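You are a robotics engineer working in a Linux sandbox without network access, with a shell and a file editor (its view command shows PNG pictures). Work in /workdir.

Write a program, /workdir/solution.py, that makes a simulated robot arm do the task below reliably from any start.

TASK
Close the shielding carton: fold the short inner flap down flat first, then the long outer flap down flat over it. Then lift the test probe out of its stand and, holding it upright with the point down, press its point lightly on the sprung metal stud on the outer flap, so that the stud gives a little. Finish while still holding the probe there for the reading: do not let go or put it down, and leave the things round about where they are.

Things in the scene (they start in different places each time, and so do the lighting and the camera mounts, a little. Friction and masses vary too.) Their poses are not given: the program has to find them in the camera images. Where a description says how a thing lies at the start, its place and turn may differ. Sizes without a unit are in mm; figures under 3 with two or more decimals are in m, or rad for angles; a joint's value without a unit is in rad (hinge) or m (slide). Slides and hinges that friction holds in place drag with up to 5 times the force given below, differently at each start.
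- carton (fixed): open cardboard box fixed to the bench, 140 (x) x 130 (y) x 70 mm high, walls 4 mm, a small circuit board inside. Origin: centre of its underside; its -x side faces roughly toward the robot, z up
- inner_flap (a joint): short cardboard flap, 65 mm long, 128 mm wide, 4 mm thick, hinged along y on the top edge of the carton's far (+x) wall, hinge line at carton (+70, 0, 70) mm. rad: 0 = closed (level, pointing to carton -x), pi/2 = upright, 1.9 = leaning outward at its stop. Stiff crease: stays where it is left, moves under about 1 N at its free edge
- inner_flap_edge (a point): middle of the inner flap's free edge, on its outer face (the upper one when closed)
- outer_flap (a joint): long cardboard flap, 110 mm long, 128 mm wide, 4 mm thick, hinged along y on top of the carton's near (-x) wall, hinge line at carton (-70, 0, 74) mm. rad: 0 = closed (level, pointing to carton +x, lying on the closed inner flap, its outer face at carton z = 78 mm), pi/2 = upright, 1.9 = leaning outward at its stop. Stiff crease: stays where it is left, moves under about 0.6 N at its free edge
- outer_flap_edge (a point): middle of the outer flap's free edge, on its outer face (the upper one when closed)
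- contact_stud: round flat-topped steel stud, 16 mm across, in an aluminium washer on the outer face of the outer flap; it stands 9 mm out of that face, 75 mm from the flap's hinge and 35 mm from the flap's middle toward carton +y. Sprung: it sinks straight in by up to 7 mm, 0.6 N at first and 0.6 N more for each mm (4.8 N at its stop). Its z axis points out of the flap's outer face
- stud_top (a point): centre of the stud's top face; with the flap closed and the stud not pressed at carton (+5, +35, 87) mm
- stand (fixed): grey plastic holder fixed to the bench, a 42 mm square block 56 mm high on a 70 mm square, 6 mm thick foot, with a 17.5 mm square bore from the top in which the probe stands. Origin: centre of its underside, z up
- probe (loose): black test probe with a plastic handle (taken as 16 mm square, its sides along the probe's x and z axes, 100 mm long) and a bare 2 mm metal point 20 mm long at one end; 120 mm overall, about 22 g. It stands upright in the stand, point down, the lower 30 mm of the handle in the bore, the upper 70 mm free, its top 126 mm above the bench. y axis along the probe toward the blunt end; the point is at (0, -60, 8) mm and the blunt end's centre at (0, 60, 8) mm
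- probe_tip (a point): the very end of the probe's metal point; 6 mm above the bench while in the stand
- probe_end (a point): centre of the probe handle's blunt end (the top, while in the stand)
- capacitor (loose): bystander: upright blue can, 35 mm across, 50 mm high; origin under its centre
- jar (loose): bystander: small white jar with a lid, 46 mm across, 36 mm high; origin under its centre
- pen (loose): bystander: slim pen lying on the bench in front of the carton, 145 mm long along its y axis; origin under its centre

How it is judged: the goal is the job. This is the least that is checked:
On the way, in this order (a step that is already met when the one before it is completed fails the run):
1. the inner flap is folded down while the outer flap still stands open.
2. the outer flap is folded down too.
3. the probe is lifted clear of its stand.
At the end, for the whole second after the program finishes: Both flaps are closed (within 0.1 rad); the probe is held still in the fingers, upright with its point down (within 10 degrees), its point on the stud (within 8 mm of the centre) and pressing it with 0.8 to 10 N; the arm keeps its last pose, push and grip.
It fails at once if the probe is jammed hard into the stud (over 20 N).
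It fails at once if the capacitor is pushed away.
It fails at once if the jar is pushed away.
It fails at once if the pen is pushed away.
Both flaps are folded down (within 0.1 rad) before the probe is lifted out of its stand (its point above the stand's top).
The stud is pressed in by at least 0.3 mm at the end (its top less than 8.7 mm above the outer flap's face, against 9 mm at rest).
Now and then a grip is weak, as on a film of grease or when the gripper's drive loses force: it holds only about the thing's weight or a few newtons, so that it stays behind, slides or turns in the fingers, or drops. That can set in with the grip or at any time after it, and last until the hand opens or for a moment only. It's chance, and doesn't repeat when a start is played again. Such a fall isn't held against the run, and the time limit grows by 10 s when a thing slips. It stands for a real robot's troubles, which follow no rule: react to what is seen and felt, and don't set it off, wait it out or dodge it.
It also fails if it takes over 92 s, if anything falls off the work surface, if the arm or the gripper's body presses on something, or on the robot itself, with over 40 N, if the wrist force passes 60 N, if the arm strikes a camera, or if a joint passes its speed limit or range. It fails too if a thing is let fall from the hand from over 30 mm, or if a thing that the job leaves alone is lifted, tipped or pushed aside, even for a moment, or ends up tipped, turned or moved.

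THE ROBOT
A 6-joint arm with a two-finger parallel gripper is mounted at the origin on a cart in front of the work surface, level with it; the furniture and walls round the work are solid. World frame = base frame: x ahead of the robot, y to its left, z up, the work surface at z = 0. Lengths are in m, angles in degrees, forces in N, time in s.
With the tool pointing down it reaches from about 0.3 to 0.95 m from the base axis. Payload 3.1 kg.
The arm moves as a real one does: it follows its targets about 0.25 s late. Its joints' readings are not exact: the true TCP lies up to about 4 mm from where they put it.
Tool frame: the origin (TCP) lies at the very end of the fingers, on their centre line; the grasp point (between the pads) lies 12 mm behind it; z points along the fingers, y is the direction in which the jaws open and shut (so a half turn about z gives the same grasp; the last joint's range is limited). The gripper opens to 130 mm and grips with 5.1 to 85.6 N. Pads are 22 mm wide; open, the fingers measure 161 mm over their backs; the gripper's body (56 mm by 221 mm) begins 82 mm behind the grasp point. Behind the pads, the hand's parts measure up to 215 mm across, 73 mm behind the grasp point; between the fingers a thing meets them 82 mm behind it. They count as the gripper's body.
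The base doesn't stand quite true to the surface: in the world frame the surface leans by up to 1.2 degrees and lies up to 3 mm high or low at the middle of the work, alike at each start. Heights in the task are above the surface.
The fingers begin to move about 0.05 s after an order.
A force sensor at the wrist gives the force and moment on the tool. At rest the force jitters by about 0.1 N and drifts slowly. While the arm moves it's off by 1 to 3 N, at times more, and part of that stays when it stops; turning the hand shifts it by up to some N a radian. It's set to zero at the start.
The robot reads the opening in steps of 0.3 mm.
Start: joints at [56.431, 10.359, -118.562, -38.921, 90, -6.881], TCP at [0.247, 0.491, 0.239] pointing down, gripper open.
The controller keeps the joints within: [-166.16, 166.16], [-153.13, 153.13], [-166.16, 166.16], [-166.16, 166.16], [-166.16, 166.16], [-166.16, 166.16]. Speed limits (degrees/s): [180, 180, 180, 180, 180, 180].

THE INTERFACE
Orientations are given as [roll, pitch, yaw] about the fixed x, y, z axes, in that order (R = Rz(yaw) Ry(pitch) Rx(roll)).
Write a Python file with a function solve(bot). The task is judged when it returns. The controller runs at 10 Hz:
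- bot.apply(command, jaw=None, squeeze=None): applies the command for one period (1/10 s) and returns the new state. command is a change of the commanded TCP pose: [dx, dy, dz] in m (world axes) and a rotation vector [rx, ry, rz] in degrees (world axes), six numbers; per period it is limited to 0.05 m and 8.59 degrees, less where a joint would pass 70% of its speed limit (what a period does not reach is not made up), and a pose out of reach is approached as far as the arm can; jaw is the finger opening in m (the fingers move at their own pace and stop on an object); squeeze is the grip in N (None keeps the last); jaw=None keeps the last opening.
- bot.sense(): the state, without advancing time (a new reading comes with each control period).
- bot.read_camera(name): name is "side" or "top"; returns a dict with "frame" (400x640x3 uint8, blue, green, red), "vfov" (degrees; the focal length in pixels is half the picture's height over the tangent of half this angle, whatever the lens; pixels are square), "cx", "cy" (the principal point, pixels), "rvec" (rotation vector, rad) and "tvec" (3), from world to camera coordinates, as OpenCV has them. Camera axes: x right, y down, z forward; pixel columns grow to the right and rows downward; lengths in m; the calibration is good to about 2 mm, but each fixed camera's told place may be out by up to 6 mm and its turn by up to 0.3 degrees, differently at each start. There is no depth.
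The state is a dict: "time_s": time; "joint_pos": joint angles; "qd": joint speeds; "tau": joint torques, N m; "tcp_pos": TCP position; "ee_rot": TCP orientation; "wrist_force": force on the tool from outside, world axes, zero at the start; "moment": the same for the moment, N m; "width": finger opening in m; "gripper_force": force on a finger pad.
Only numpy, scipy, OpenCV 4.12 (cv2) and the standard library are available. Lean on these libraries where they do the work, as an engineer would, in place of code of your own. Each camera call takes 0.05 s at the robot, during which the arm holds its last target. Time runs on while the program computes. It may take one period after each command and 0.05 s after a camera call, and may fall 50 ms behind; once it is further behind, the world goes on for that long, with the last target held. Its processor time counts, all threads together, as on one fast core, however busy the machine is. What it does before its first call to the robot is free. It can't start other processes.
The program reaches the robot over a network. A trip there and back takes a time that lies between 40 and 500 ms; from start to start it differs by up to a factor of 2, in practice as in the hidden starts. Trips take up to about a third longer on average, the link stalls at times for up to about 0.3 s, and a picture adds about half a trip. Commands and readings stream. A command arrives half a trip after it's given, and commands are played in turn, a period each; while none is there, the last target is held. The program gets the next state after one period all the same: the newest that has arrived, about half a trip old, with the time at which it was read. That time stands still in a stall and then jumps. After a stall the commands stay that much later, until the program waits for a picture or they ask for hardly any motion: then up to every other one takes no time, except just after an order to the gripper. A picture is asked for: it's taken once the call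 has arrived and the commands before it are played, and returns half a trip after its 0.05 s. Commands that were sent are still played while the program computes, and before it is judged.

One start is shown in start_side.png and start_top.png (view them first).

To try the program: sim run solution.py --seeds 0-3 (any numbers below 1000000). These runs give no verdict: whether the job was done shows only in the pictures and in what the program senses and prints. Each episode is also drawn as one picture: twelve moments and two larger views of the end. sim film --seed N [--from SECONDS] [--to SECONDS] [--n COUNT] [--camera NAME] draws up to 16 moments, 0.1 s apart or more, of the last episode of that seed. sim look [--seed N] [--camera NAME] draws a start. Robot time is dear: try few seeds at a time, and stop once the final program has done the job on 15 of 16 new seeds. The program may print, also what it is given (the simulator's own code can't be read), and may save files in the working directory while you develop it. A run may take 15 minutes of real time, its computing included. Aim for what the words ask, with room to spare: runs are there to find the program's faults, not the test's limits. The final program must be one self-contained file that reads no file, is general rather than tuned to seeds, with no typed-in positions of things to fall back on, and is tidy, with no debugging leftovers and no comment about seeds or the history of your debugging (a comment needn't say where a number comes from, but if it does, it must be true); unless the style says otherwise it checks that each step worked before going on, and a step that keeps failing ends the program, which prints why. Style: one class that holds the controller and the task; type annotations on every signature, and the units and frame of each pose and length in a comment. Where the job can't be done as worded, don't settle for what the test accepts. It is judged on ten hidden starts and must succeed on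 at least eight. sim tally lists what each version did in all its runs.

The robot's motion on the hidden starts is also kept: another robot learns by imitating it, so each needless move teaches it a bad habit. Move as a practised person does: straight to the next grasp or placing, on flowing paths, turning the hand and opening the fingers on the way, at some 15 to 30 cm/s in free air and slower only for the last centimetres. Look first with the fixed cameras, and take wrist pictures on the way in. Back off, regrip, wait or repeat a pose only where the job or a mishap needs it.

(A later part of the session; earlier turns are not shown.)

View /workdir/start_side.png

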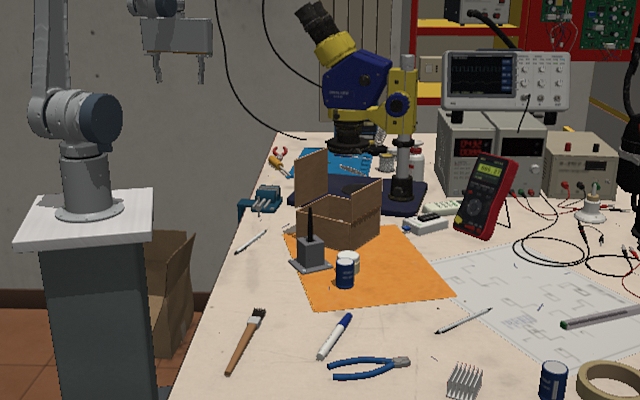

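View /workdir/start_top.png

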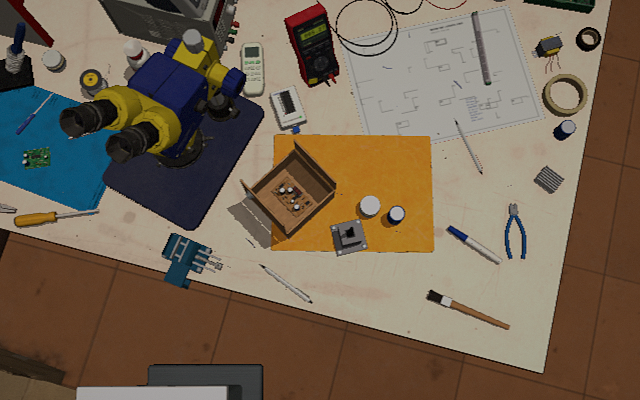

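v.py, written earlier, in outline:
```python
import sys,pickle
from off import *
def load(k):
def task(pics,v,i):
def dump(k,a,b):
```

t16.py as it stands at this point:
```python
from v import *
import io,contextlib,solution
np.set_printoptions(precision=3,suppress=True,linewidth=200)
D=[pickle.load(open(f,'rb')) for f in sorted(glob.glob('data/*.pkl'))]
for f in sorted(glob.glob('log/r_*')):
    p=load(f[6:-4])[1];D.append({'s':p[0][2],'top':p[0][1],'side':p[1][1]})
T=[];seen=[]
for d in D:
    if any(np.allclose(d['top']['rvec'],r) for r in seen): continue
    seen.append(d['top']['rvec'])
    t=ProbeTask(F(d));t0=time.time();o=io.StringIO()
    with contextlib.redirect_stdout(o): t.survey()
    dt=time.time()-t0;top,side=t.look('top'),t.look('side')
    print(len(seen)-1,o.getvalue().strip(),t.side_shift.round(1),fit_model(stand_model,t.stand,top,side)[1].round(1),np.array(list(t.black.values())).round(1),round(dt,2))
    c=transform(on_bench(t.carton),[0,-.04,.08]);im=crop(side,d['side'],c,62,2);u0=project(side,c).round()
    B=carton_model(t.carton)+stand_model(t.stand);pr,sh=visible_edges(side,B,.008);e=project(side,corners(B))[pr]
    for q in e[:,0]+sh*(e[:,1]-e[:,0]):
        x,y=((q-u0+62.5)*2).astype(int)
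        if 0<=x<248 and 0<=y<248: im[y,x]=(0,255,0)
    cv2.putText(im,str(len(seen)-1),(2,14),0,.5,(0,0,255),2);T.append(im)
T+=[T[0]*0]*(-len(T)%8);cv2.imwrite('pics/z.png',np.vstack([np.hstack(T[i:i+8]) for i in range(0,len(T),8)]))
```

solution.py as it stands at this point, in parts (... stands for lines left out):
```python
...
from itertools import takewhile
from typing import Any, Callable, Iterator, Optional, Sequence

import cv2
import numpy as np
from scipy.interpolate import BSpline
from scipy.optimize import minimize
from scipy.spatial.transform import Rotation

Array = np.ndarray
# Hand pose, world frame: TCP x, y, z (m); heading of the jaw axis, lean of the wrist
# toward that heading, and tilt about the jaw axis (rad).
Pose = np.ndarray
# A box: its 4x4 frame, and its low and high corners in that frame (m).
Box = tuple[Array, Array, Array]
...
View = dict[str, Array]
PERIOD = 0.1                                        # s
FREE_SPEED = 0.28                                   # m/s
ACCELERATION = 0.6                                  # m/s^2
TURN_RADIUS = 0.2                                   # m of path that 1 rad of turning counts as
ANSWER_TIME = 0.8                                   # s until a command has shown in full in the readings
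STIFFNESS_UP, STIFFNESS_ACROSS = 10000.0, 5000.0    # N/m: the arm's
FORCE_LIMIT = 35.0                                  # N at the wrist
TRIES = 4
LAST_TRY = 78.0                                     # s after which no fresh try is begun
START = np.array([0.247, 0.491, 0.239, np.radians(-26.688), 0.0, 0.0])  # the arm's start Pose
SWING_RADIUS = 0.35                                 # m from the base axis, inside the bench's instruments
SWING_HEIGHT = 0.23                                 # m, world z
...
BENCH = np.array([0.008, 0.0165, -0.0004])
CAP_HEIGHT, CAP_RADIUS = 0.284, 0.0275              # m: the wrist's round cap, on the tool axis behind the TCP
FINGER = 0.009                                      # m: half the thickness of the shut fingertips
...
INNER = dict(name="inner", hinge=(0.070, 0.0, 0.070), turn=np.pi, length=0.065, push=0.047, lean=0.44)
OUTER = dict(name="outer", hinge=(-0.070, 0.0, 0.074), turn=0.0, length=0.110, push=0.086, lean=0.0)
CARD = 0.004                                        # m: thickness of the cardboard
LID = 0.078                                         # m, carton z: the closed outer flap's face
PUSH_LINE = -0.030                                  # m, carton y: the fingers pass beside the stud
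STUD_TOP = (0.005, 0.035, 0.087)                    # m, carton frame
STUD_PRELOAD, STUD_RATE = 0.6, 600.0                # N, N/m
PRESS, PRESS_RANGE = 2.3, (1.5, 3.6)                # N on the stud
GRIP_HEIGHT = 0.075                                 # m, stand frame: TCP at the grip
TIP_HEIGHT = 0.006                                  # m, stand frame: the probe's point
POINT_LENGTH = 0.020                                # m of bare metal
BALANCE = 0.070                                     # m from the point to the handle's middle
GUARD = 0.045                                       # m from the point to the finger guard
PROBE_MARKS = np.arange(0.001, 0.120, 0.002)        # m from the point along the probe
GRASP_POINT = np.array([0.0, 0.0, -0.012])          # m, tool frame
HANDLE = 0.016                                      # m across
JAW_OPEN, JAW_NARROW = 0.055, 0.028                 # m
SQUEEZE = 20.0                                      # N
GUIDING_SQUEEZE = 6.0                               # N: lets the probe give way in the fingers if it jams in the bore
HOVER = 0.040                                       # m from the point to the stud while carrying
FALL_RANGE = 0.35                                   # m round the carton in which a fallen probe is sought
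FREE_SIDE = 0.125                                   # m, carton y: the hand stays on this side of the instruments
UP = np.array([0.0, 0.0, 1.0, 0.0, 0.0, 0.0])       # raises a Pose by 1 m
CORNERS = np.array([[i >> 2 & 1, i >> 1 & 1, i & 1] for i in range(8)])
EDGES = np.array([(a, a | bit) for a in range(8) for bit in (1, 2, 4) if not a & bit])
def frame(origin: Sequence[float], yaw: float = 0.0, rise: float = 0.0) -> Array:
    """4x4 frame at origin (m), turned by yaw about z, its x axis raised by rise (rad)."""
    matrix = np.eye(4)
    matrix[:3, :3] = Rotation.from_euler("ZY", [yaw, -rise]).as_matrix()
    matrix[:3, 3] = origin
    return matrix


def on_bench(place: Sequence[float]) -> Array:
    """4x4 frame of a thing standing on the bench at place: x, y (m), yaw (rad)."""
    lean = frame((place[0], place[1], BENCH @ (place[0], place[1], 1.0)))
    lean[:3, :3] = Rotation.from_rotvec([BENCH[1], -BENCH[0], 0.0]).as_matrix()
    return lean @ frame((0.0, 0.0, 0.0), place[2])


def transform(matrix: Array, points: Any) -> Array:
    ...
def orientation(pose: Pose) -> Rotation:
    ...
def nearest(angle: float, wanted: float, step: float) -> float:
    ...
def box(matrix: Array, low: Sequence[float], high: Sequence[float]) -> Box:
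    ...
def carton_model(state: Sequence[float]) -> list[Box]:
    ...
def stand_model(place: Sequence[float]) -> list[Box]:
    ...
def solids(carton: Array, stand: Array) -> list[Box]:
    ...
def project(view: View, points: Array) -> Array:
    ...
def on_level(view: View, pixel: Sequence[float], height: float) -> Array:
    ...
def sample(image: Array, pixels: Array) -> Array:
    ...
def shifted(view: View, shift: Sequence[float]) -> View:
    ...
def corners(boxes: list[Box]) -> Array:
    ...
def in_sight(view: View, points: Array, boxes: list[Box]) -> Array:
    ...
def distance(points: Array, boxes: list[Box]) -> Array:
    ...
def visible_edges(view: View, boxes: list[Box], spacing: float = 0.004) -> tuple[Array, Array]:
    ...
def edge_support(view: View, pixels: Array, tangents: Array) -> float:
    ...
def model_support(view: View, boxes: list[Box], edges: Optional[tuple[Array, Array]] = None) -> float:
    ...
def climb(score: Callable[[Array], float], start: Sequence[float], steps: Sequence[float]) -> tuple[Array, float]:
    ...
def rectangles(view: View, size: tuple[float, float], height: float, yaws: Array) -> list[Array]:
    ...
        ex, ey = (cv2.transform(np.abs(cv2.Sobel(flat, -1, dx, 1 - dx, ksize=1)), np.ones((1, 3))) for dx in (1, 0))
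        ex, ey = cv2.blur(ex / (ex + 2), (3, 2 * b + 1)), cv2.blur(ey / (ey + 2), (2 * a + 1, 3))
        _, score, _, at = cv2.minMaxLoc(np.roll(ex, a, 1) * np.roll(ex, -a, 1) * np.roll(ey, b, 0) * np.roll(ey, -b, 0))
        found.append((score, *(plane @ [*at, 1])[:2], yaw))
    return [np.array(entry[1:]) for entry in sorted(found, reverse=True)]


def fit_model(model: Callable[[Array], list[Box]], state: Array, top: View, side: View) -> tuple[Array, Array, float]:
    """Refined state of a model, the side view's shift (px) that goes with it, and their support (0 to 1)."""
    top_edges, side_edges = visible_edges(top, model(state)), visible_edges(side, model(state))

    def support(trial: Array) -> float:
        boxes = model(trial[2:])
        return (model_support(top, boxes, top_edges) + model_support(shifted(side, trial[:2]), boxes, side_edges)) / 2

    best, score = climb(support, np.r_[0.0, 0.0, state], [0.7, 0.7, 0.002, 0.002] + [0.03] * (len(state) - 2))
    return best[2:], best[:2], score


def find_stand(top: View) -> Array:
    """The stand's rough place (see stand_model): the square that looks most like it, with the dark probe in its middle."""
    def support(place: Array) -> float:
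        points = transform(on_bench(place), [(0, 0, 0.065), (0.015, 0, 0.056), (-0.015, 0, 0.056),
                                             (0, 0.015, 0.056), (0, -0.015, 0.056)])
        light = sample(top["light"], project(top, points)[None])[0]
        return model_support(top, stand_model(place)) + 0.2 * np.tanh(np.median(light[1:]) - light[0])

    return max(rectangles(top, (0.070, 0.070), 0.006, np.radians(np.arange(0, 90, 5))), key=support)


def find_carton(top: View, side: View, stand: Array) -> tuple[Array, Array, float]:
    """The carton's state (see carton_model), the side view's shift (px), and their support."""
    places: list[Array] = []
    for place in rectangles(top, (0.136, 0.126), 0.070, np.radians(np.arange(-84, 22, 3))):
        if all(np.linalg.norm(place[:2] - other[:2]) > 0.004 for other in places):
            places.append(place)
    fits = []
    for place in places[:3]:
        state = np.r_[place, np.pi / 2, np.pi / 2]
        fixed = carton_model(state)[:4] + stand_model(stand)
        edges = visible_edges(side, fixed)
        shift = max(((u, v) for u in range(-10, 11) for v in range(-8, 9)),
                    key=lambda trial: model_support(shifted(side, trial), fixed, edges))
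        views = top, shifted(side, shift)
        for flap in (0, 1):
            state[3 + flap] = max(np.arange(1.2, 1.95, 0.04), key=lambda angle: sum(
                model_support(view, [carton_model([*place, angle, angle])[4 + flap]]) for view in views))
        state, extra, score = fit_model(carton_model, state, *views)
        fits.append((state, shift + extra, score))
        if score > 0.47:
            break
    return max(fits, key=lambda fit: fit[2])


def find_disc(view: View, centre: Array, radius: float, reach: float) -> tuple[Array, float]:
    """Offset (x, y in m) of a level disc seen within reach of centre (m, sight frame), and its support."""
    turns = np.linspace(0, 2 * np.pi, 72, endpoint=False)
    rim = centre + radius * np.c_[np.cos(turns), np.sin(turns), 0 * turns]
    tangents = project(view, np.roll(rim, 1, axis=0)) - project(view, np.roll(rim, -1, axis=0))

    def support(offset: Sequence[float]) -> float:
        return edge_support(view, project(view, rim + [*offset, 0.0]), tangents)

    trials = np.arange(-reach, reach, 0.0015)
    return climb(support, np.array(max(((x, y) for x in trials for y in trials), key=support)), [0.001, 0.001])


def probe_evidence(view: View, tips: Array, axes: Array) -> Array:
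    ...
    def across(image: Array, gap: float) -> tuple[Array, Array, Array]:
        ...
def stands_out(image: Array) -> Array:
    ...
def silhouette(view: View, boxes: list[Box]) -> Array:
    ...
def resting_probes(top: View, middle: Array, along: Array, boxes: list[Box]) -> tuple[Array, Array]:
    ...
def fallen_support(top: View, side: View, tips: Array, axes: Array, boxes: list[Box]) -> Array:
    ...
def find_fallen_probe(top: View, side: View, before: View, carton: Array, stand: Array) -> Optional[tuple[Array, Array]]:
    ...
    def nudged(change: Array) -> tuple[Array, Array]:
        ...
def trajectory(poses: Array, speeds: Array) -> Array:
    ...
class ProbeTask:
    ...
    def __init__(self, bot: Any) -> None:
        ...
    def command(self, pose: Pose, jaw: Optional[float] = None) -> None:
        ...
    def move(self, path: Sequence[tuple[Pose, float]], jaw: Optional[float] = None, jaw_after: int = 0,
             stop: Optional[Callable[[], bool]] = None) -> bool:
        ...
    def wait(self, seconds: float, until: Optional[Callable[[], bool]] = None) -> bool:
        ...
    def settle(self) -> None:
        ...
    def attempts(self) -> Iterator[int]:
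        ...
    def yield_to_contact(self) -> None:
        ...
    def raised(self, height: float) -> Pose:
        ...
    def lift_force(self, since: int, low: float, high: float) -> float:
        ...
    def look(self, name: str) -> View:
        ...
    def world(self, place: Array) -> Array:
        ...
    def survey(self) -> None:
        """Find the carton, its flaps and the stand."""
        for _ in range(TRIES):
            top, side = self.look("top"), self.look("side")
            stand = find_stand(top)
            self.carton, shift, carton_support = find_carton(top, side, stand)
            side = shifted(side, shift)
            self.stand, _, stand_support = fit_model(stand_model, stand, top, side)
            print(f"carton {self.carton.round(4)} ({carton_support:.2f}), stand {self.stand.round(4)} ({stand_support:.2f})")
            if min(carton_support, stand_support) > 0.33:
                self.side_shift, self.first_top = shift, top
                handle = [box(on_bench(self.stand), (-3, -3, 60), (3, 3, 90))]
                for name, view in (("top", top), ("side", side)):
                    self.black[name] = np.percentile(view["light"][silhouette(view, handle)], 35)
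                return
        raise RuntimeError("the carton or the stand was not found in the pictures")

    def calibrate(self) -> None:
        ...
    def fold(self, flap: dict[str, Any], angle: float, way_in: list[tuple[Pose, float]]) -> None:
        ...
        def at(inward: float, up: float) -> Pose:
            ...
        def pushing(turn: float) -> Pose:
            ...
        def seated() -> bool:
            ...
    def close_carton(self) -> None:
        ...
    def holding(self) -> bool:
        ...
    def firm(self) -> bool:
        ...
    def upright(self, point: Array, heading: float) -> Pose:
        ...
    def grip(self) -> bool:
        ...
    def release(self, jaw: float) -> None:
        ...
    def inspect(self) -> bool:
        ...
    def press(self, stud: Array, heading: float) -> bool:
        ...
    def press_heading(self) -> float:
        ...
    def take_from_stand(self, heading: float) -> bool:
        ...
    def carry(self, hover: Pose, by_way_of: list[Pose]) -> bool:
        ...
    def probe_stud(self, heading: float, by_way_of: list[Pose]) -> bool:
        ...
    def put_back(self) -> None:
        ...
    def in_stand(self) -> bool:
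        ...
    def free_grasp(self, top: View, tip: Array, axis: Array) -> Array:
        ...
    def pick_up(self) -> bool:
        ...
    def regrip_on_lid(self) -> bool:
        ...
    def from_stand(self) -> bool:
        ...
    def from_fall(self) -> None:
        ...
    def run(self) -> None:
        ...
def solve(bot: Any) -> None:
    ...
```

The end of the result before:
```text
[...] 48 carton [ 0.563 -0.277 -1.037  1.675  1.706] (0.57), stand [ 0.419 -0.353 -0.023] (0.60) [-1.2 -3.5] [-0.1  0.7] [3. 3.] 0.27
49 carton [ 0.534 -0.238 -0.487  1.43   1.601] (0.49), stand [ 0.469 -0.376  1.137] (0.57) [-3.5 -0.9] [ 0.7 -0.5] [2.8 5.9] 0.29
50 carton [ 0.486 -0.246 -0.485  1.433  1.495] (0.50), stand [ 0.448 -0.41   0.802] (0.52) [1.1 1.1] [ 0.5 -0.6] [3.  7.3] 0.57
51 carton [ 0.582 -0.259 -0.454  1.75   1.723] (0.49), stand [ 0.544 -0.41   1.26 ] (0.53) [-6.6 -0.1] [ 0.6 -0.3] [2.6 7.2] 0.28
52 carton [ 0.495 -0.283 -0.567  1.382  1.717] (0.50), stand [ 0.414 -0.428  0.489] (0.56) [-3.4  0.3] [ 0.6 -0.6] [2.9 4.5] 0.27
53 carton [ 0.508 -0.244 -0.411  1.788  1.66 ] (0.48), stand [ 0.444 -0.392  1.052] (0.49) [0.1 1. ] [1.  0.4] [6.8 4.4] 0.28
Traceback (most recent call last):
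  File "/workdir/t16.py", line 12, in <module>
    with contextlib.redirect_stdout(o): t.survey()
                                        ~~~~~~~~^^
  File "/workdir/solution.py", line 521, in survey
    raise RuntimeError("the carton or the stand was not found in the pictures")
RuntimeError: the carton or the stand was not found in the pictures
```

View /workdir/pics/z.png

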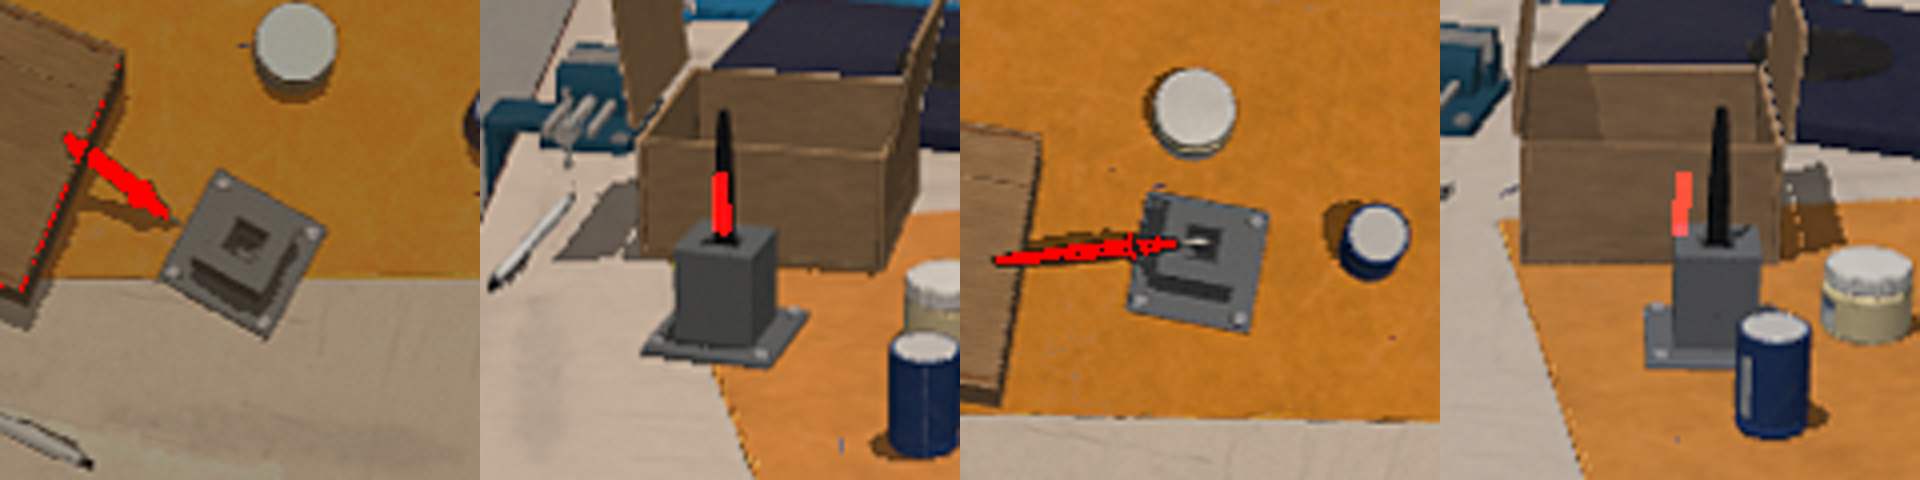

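```bash
cd /workdir; cat > t17.py <<'E'
from v import *
np.set_printoptions(precision=3,suppress=True,linewidth=200)
p=load('5383_4166')[1];D=[{'s':p[0][2],'top':p[0][1],'side':p[1][1]},pickle.load(open(sorted(glob.glob('data/*.pkl'))[30],'rb'))]
R=[]
for d in D:
    t=ProbeTask(F(d));top,side=t.look('top'),t.look('side');st=find_stand(top);c,sh,sc=find_carton(top,side,st);side=shifted(side,sh);print(st,c,sh,sc,fit_model(stand_model,st,top,side))
    print(np.array(rectangles(top, (0.136, 0.126), 0.070, np.radians(np.arange(-84, 22, 3)))[:6]))
    r=[]
    for n,w in(('top',top),('side',side)):
        X=transform(on_bench(c),[0,-.04,.08]);im=crop(w,d[n],X,65,6);u0=project(w,X).round()
        B=carton_model(c)+stand_model(st);pr,s_=visible_edges(w,B,.006);e=project(w,corners(B))[pr]
        for q in e[:,0]+s_*(e[:,1]-e[:,0]): cv2.circle(im,tuple(((q-u0+65.5)*6).astype(int).tolist()),1,(0,255,0),-1)
        r.append(im)
    R.append(np.hstack(r))
cv2.imwrite('pics/z.png',np.vstack(R))
E
python3 t17.py
```

View /workdir/pics/z.png

```text
[ 0.52  -0.417  1.396] [ 0.542 -0.257 -0.128  1.305  1.674] [-0.776  1.519] 0.3230721408135387 (array([ 0.522, -0.417,  1.39 ]), array([0.307, 0.455]), np.float64(0.48344905790066006))
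[[ 0.544 -0.258 -0.157]
 [ 0.545 -0.259 -0.105]
 [ 0.545 -0.257 -0.209]
 [ 0.545 -0.259 -0.052]
 [ 0.543 -0.261 -0.262]
 [ 0.515 -0.253 -0.314]]
[ 0.523 -0.437  1.134] [ 0.537 -0.285 -0.292  1.585  1.62 ] [-3.459 -0.776] 0.4402809139642124 (array([ 0.523, -0.436,  1.14 ]), array([-2.726,  0.557]), np.float64(0.4937240160307663))
[[ 0.554 -0.289 -0.314]
 [ 0.553 -0.29  -0.262]
 [ 0.552 -0.291 -0.367]
 [ 0.552 -0.291 -0.209]
 [ 0.552 -0.291 -0.419]
 [ 0.55  -0.294 -0.157]]
```

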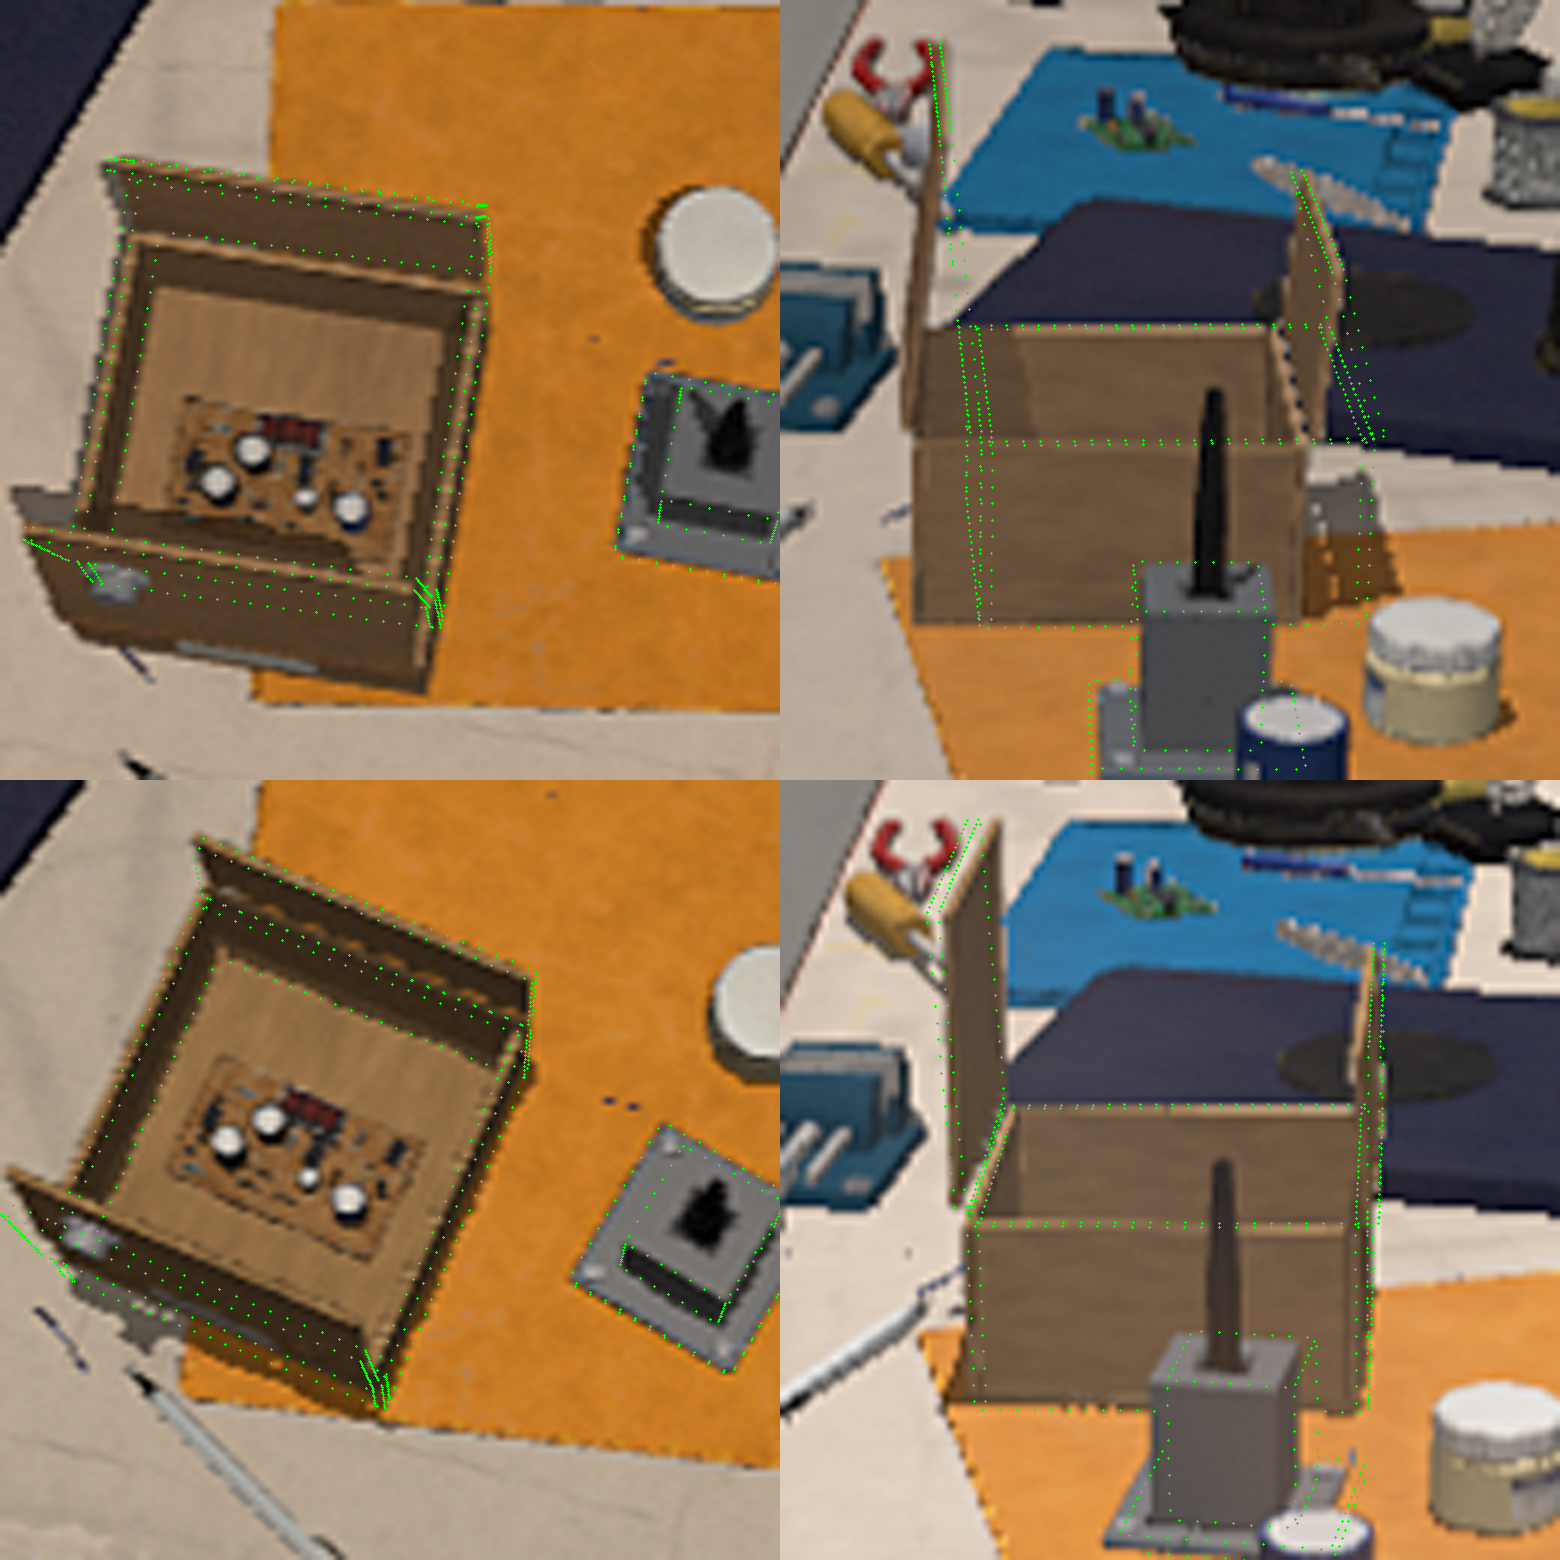

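```bash
cd /workdir; python3 - <<'E'
s=open('solution.py').read()
a=s.index('def fit_model');b=s.index('def find_disc')
s=s[:a]+'''def fit_model(model: Callable[[Array], list[Box]], state: Array, top: View, side: View) -> tuple[Array, Array, float]:
    """Refined state of a model, the side view's small shift (px) that goes with it, and their support (0 to 1)."""
    top_edges, side_edges = visible_edges(top, model(state)), visible_edges(side, model(state))

    def support(trial: Array) -> float:
        boxes = model(trial[2:])
        both = model_support(top, boxes, top_edges) + model_support(shifted(side, trial[:2]), boxes, side_edges)
        return both / 2 - 0.008 * trial[:2] @ trial[:2]

    best, score = climb(support, np.r_[0.0, 0.0, state], [0.7, 0.7, 0.002, 0.002] + [0.03] * (len(state) - 2))
    return best[2:], best[:2], score


def find_stand(top: View, side: View) -> tuple[Array, Array, float]:
    """The stand's place (see stand_model), the shift (px) that makes the side view agree, and their support."""
    def likeness(place: Array) -> float:
        """Its edges, and the dark probe in the middle of its top."""
        points = transform(on_bench(place), [(0, 0, 0.065), (0.015, 0, 0.056), (-0.015, 0, 0.056),
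                                             (0, 0.015, 0.056), (0, -0.015, 0.056)])
        light = sample(top["light"], project(top, points)[None])[0]
        return model_support(top, stand_model(place)) + 0.2 * np.tanh(np.median(light[1:]) - light[0])

    place = max(rectangles(top, (0.070, 0.070), 0.006, np.radians(np.arange(0, 90, 5))), key=likeness)
    boxes = stand_model(place) + [box(on_bench(place), (-4, -4, 56), (4, 4, 100))]
    edges = visible_edges(side, boxes)
    shift = max(((u, v) for u in range(-11, 12) for v in range(-9, 10)),
                key=lambda trial: model_support(shifted(side, trial), boxes, edges))
    place, extra, score = fit_model(stand_model, place, top, shifted(side, shift))
    return place, shift + extra, score


def find_carton(top: View, side: View) -> tuple[Array, Array, float]:
    """The carton's state (see carton_model), the side view's further shift (px), and their support."""
    def support(state: Sequence[float], parts: slice) -> float:
        return sum(model_support(view, carton_model(state)[parts]) for view in (top, side))

    # From above, a flap's edge can pass for the rim, so each likely rim is tried at steps along its x axis.
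    rim = rectangles(top, (0.136, 0.126), 0.070, np.radians(np.arange(-84, 22, 3)))[0]
    places = rim + np.arange(-0.036, 0.037, 0.002)[:, None] * (np.cos(rim[2]), np.sin(rim[2]), 0.0)
    scores = np.array([support([*place, 0.0, 0.0], slice(4)) for place in places])
    peaks = find_peaks(np.r_[0.0, scores, 0.0], distance=3)[0] - 1
    fits = []
    for place in places[peaks[np.argsort(-scores[peaks])[:3]]]:
        angles = [max(np.arange(1.2, 1.95, 0.04), key=lambda angle: support([*place, angle, angle], slice(flap, flap + 1)))
                  for flap in (4, 5)]
        fits.append(fit_model(carton_model, np.r_[place, angles], top, side))
    return max(fits, key=lambda fit: fit[2])


'''+s[b:]
s=s.replace("so each likely rim is tried","so the likeliest rim is tried").replace("from scipy.spatial","from scipy.signal import find_peaks\nfrom scipy.spatial")
a=s.index('            stand = find_stand(top)');b=s.index('            print(f"carton')
s=s[:a]+'''            self.stand, shift, stand_support = find_stand(top, side)
            self.carton, extra, carton_support = find_carton(top, shifted(side, shift))
            side = shifted(side, shift + extra)
'''+s[b:]
s=s.replace("self.side_shift, self.first_top = shift, top","self.side_shift, self.first_top = shift + extra, top").replace("stand_support) > 0.33","stand_support) > 0.36")
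s=s.replace('''    matrix = np.eye(4)
    matrix[:3, :3] = Rotation.from_euler("ZY", [yaw, -rise]).as_matrix()
    matrix[:3, 3] = origin
    return matrix''','''    cy, sy, cr, sr = np.cos(yaw), np.sin(yaw), np.cos(rise), np.sin(rise)
    return np.array([[cy * cr, -sy, -cy * sr, origin[0]], [sy * cr, cy, -sy * sr, origin[1]],
                     [sr, 0.0, cr, origin[2]], [0.0, 0.0, 0.0, 1.0]])''')
s=s.replace("Rotation.from_rotvec([BENCH[1], -BENCH[0], 0.0]).as_matrix()","cv2.Rodrigues(np.array([BENCH[1], -BENCH[0], 0.0]))[0]")
open('solution.py','w').write(s)
E
python3 t16.py | cut -c1-150
```

View /workdir/pics/z.png

```text
0 carton [ 0.542 -0.3   -0.808  1.665  1.559] (0.47), stand [ 0.459 -0.433  0.752] (0.52) [-2.6 -0.2] [-0.1  0. ] [3.9 4.7] 0.42
1 carton [ 0.54  -0.339 -0.393  1.76   1.64 ] (0.54), stand [ 0.474 -0.485  0.707] (0.55) [ 0.6 -0.1] [ 0.2 -0.1] [3.3 4.6] 0.47
2 carton [ 0.514 -0.242 -0.542  1.632  1.537] (0.46), stand [ 0.447 -0.397  1.109] (0.43) [-1.1 -3.3] [ 0.2 -0.1] [7.3 9.1] 0.41
3 carton [ 0.542 -0.25  -0.572  1.434  1.446] (0.47), stand [ 0.456 -0.375  0.498] (0.41) [ 2.9 -3.9] [ 0.4 -0.1] [3.  7.3] 0.41
4 carton [ 0.547 -0.316 -0.737  1.578  1.702] (0.44), stand [ 0.46  -0.466  0.746] (0.44) [-3.1  4.5] [0.  0.4] [6.9 7.6] 0.43
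5 carton [ 0.534 -0.337 -0.572  1.749  1.681] (0.48), stand [ 0.488 -0.496  1.116] (0.53) [-1.7 -0.1] [ 0.3 -0.3] [7.8 4.2] 0.42
6 carton [ 0.533 -0.273 -0.338  1.72   1.687] (0.53), stand [ 0.487 -0.418  0.914] (0.57) [-1.4  0.4] [ 0.1 -0.2] [3.  4.2] 0.44
7 carton [ 0.525 -0.225 -0.331  1.614  1.74 ] (0.52), stand [ 0.479 -0.379  0.842] (0.55) [-3.9 -3. ] [-0.   0.2] [2.8 4.2] 0.39
8 carton [ 0.516 -0.245 -0.531  1.798  1.588] (0.50), stand [ 0.448 -0.383  0.756] (0.51) [ 2.  -0.3] [ 0.2 -0.4] [3.6 4.9] 0.4
9 carton [ 0.514 -0.264 -0.223  1.694  1.707] (0.52), stand [ 0.497 -0.432 -0.027] (0.52) [-3.9  0.3] [-0.5 -0.2] [2.6 4.4] 0.4
10 carton [ 0.535 -0.247 -0.556  1.555  1.51 ] (0.53), stand [ 0.459 -0.394  0.868] (0.56) [-0.1  3.1] [0.3 0.2] [2.8 4.2] 0.41
11 carton [ 0.496 -0.286 -0.168  1.507  1.713] (0.45), stand [ 0.47  -0.446  1.52 ] (0.49) [0.2 0.6] [-0.  0.] [3.9 6.6] 0.42
12 carton [ 0.54  -0.26  -0.661  1.804  1.653] (0.49), stand [ 0.448 -0.392  0.635] (0.49) [4.7 1.6] [0.3 0.2] [3.  4.6] 0.44
13 carton [ 0.534 -0.29  -0.543  1.559  1.674] (0.51), stand [ 0.45  -0.437  1.141] (0.50) [ 2.2 -4.4] [ 0.1 -0.2] [3.2 4.6] 0.4
14 carton [ 0.518 -0.359 -0.505  1.758  1.462] (0.53), stand [ 0.459 -0.514  0.867] (0.57) [ 1.  -4.5] [-0.1 -0.3] [3.  4.7] 0.42
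15 carton [ 0.555 -0.297 -0.588  1.571  1.628] (0.46), stand [ 0.475 -0.426  0.952] (0.44) [ 5.6 -0.1] [ 0.3 -0. ] [3.  4.9] 0.38
16 carton [ 0.548 -0.282 -0.361  1.757  1.71 ] (0.44), stand [ 0.524 -0.452  1.376] (0.41) [ 1.3 -3.8] [ 0.  -0.1] [4.4 5. ] 0.4
17 carton [ 0.519 -0.242 -0.872  1.396  1.466] (0.47), stand [ 0.392 -0.342  0.302] (0.48) [0.8 0.7] [0.  0.3] [3.3 4.2] 0.39
18 carton [ 0.581 -0.274 -0.524  1.499  1.475] (0.50), stand [ 0.522 -0.412  0.602] (0.50) [-4.9 -0.1] [0.2 0. ] [6.3 4.4] 0.37
19 carton [ 0.51  -0.323 -0.508  1.48   1.523] (0.54), stand [ 0.456 -0.472  0.869] (0.54) [ 3.8 -4.6] [ 0.3 -0.2] [3.  4.7] 0.42
20 carton [ 0.53  -0.264 -0.471  1.764  1.444] (0.50), stand [ 0.446 -0.409  0.833] (0.51) [ 3.1 -1.1] [ 0.4 -0.2] [5.9 6.6] 0.4
21 carton [ 0.574 -0.255 -0.712  1.406  1.44 ] (0.50), stand [ 0.485 -0.387  0.702] (0.52) [ 1.  -1.6] [0.3 0.3] [7.  4.7] 0.38
22 carton [ 0.507 -0.277 -0.386  1.464  1.565] (0.48), stand [ 0.466 -0.438  0.892] (0.45) [ 4.3 -1.8] [0.3 0.2] [3.7 6.6] 0.42
23 carton [ 0.546 -0.261 -0.52   1.536  1.723] (0.50), stand [ 0.491 -0.409  0.509] (0.48) [-2.7 -3. ] [ 0.3 -0. ] [3.2 4.9] 0.4
24 carton [ 0.52  -0.273 -0.521  1.766  1.47 ] (0.51), stand [ 0.465 -0.424  1.179] (0.58) [-0.2 -2.9] [0.4 0.1] [3.8 4.5] 0.41
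25 carton [ 0.532 -0.258 -0.531  1.662  1.521] (0.53), stand [ 0.467 -0.415  1.195] (0.57) [ 5.5 -1.5] [0.3 0.1] [2.8 4.1] 0.47
26 carton [ 0.519 -0.267 -0.368  1.768  1.604] (0.53), stand [ 0.486 -0.423  0.887] (0.56) [-4.1  1.1] [-0.1 -0.4] [2.7 4.2] 0.42
27 carton [ 0.488 -0.328 -0.523  1.529  1.676] (0.46), stand [ 0.421 -0.484  0.607] (0.48) [ 0.4 -3. ] [ 0.4 -0.3] [6.9 4.9] 0.41
28 carton [ 0.501 -0.279 -0.735  1.726  1.495] (0.47), stand [ 0.4   -0.407  0.507] (0.52) [ 5.4 -0.6] [ 0.7 -0.2] [7.5 4.1] 0.4
29 carton [ 0.545 -0.259 -0.573  1.413  1.569] (0.45), stand [ 0.464 -0.389  0.621] (0.45) [ 1.6 -1.9] [0.1 0.2] [3.5 4.4] 0.4
30 carton [ 0.542 -0.284 -0.319  1.522  1.563] (0.51), stand [ 0.523 -0.436  1.141] (0.49) [-6.  -0.1] [-0.1 -0.1] [3.2 8.1] 0.42
31 carton [ 0.567 -0.266 -0.586  1.59   1.449] (0.50), stand [ 0.479 -0.393  1.092] (0.54) [ 2.5 -0.8] [ 0.1 -0. ] [7.3 4.2] 0.4
32 carton [ 0.535 -0.273 -0.718  1.8    1.669] (0.49), stand [ 0.437 -0.399  0.911] (0.51) [ 0.1 -1.4] [ 0.2 -0.1] [6.2 4.6] 0.43
33 carton [ 0.545 -0.301 -0.513  1.521  1.592] (0.50), stand [ 0.46  -0.445  1.205] (0.50) [-2.6 -1.6] [0.2 0.2] [3.  4.2] 0.43
34 carton [ 0.541 -0.335 -0.791  1.609  1.588] (0.50), stand [ 0.444 -0.467  0.318] (0.52) [ 2.5 -0.3] [0.4 0.1] [3.2 6.7] 0.44
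35 carton [ 0.559 -0.265 -0.463  1.534  1.652] (0.50), stand [ 0.483 -0.398  0.658] (0.55) [-0.9  1.2] [0.3 0.2] [3.7 4.7] 0.44
36 carton [ 0.556 -0.284 -0.861  1.719  1.686] (0.48), stand [ 0.461 -0.413  0.401] (0.49) [-1.  -0.4] [ 0.3 -0. ] [3.  7.2] 0.45
37 carton [ 0.507 -0.322 -0.76   1.721  1.537] (0.49), stand [ 0.4   -0.428  0.694] (0.51) [ 1.  -0.7] [ 0.2 -0.2] [2.8 4.4] 0.43
38 carton [ 0.543 -0.276 -0.702  1.571  1.506] (0.52), stand [ 0.465 -0.421  0.676] (0.55) [1.1 1.4] [0.3 0.1] [2.7 4.5] 0.41
39 carton [ 0.56  -0.289 -0.86   1.708  1.568] (0.48), stand [ 0.467 -0.423  0.861] (0.45) [-5.4 -2.9] [-0.2 -0.4] [3.4 6. ] 0.4
40 carton [ 0.566 -0.234 -0.477  1.613  1.696] (0.46), stand [ 0.512 -0.393  1.188] (0.44) [-0.5  2.7] [-0.   0.1] [6.8 4.8] 0.4
41 carton [ 0.572 -0.299 -0.936  1.529  1.575] (0.52), stand [ 0.452 -0.398  0.568] (0.54) [ 1.7 -4.9] [-0.1 -0.1] [4.8 4. ] 0.43
42 carton [ 0.527 -0.287 -0.528  1.691  1.654] (0.45), stand [ 0.447 -0.433  0.866] (0.44) [ 0.7 -3.9] [ 0.1 -0.4] [6.3 4.8] 0.41
43 carton [ 0.541 -0.241 -0.449  1.636  1.486] (0.51), stand [ 0.492 -0.392  0.803] (0.52) [ 1.5 -1.4] [ 0.3 -0. ] [7.5 4.4] 0.44
44 carton [ 0.532 -0.249 -0.464  1.503  1.686] (0.49), stand [ 0.476 -0.4    0.787] (0.50) [ 3.5 -0.5] [0.2 0.2] [2.9 7.5] 0.41
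45 carton [ 0.563 -0.265 -0.396  1.691  1.752] (0.48), stand [ 0.516 -0.41   0.995] (0.47) [ 1.  -2.9] [-0.1 -0.3] [6.8 4.3] 0.42
46 carton [ 0.526 -0.315 -0.541  1.795  1.679] (0.48), stand [ 0.472 -0.46   1.159] (0.45) [-4.5 -0.9] [ 0.2 -0.2] [7.9 4.4] 0.46
47 carton [ 0.522 -0.306 -0.5    1.629  1.698] (0.50), stand [ 0.483 -0.477  0.669] (0.54) [-0.9  1.6] [-0.5 -0.5] [5.7 4.4] 0.47
48 carton [ 0.562 -0.277 -1.038  1.668  1.706] (0.57), stand [ 0.419 -0.352 -0.015] (0.60) [-1.3 -3. ] [-0.1  0.2] [3.  3.4] 0.43
49 carton [ 0.535 -0.239 -0.489  1.412  1.61 ] (0.49), stand [ 0.469 -0.376  1.13 ] (0.57) [-3.4 -1.3] [ 0.2 -0. ] [2.8 5.9] 0.43
50 carton [ 0.485 -0.248 -0.478  1.43   1.5  ] (0.49), stand [ 0.448 -0.41   0.792] (0.52) [1.6 0.2] [0.2 0.1] [3.  7.3] 0.43
51 carton [ 0.582 -0.26  -0.449  1.746  1.724] (0.49), stand [ 0.544 -0.41   1.254] (0.53) [-6.4 -0.4] [0.2 0. ] [2.6 7.2] 0.45
52 carton [ 0.494 -0.283 -0.579  1.386  1.717] (0.50), stand [ 0.414 -0.428  0.488] (0.56) [-3.  -0.1] [ 0.  -0.1] [2.8 4.5] 0.42
53 carton [ 0.508 -0.244 -0.411  1.771  1.663] (0.48), stand [ 0.444 -0.392  1.051] (0.49) [0.5 1.3] [0.5 0.1] [6.9 4.3] 0.47
54 carton [ 0.519 -0.255 -0.15   1.687  1.46 ] (0.51), stand [ 0.521 -0.417  1.391] (0.48) [0.  1.5] [-0.1  0.5] [3.5 4.5] 0.43
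55 carton [ 0.545 -0.3   -0.888  1.691  1.681] (0.51), stand [ 0.43  -0.424  0.361] (0.53) [0.4 0.2] [0.3 0. ] [7.4 4. ] 0.41
56 carton [ 0.584 -0.253 -0.594  1.721  1.743] (0.47), stand [ 0.495 -0.376  0.365] (0.53) [-2.8 -1.1] [ 0.3 -0.2] [7.1 4.7] 0.43
```

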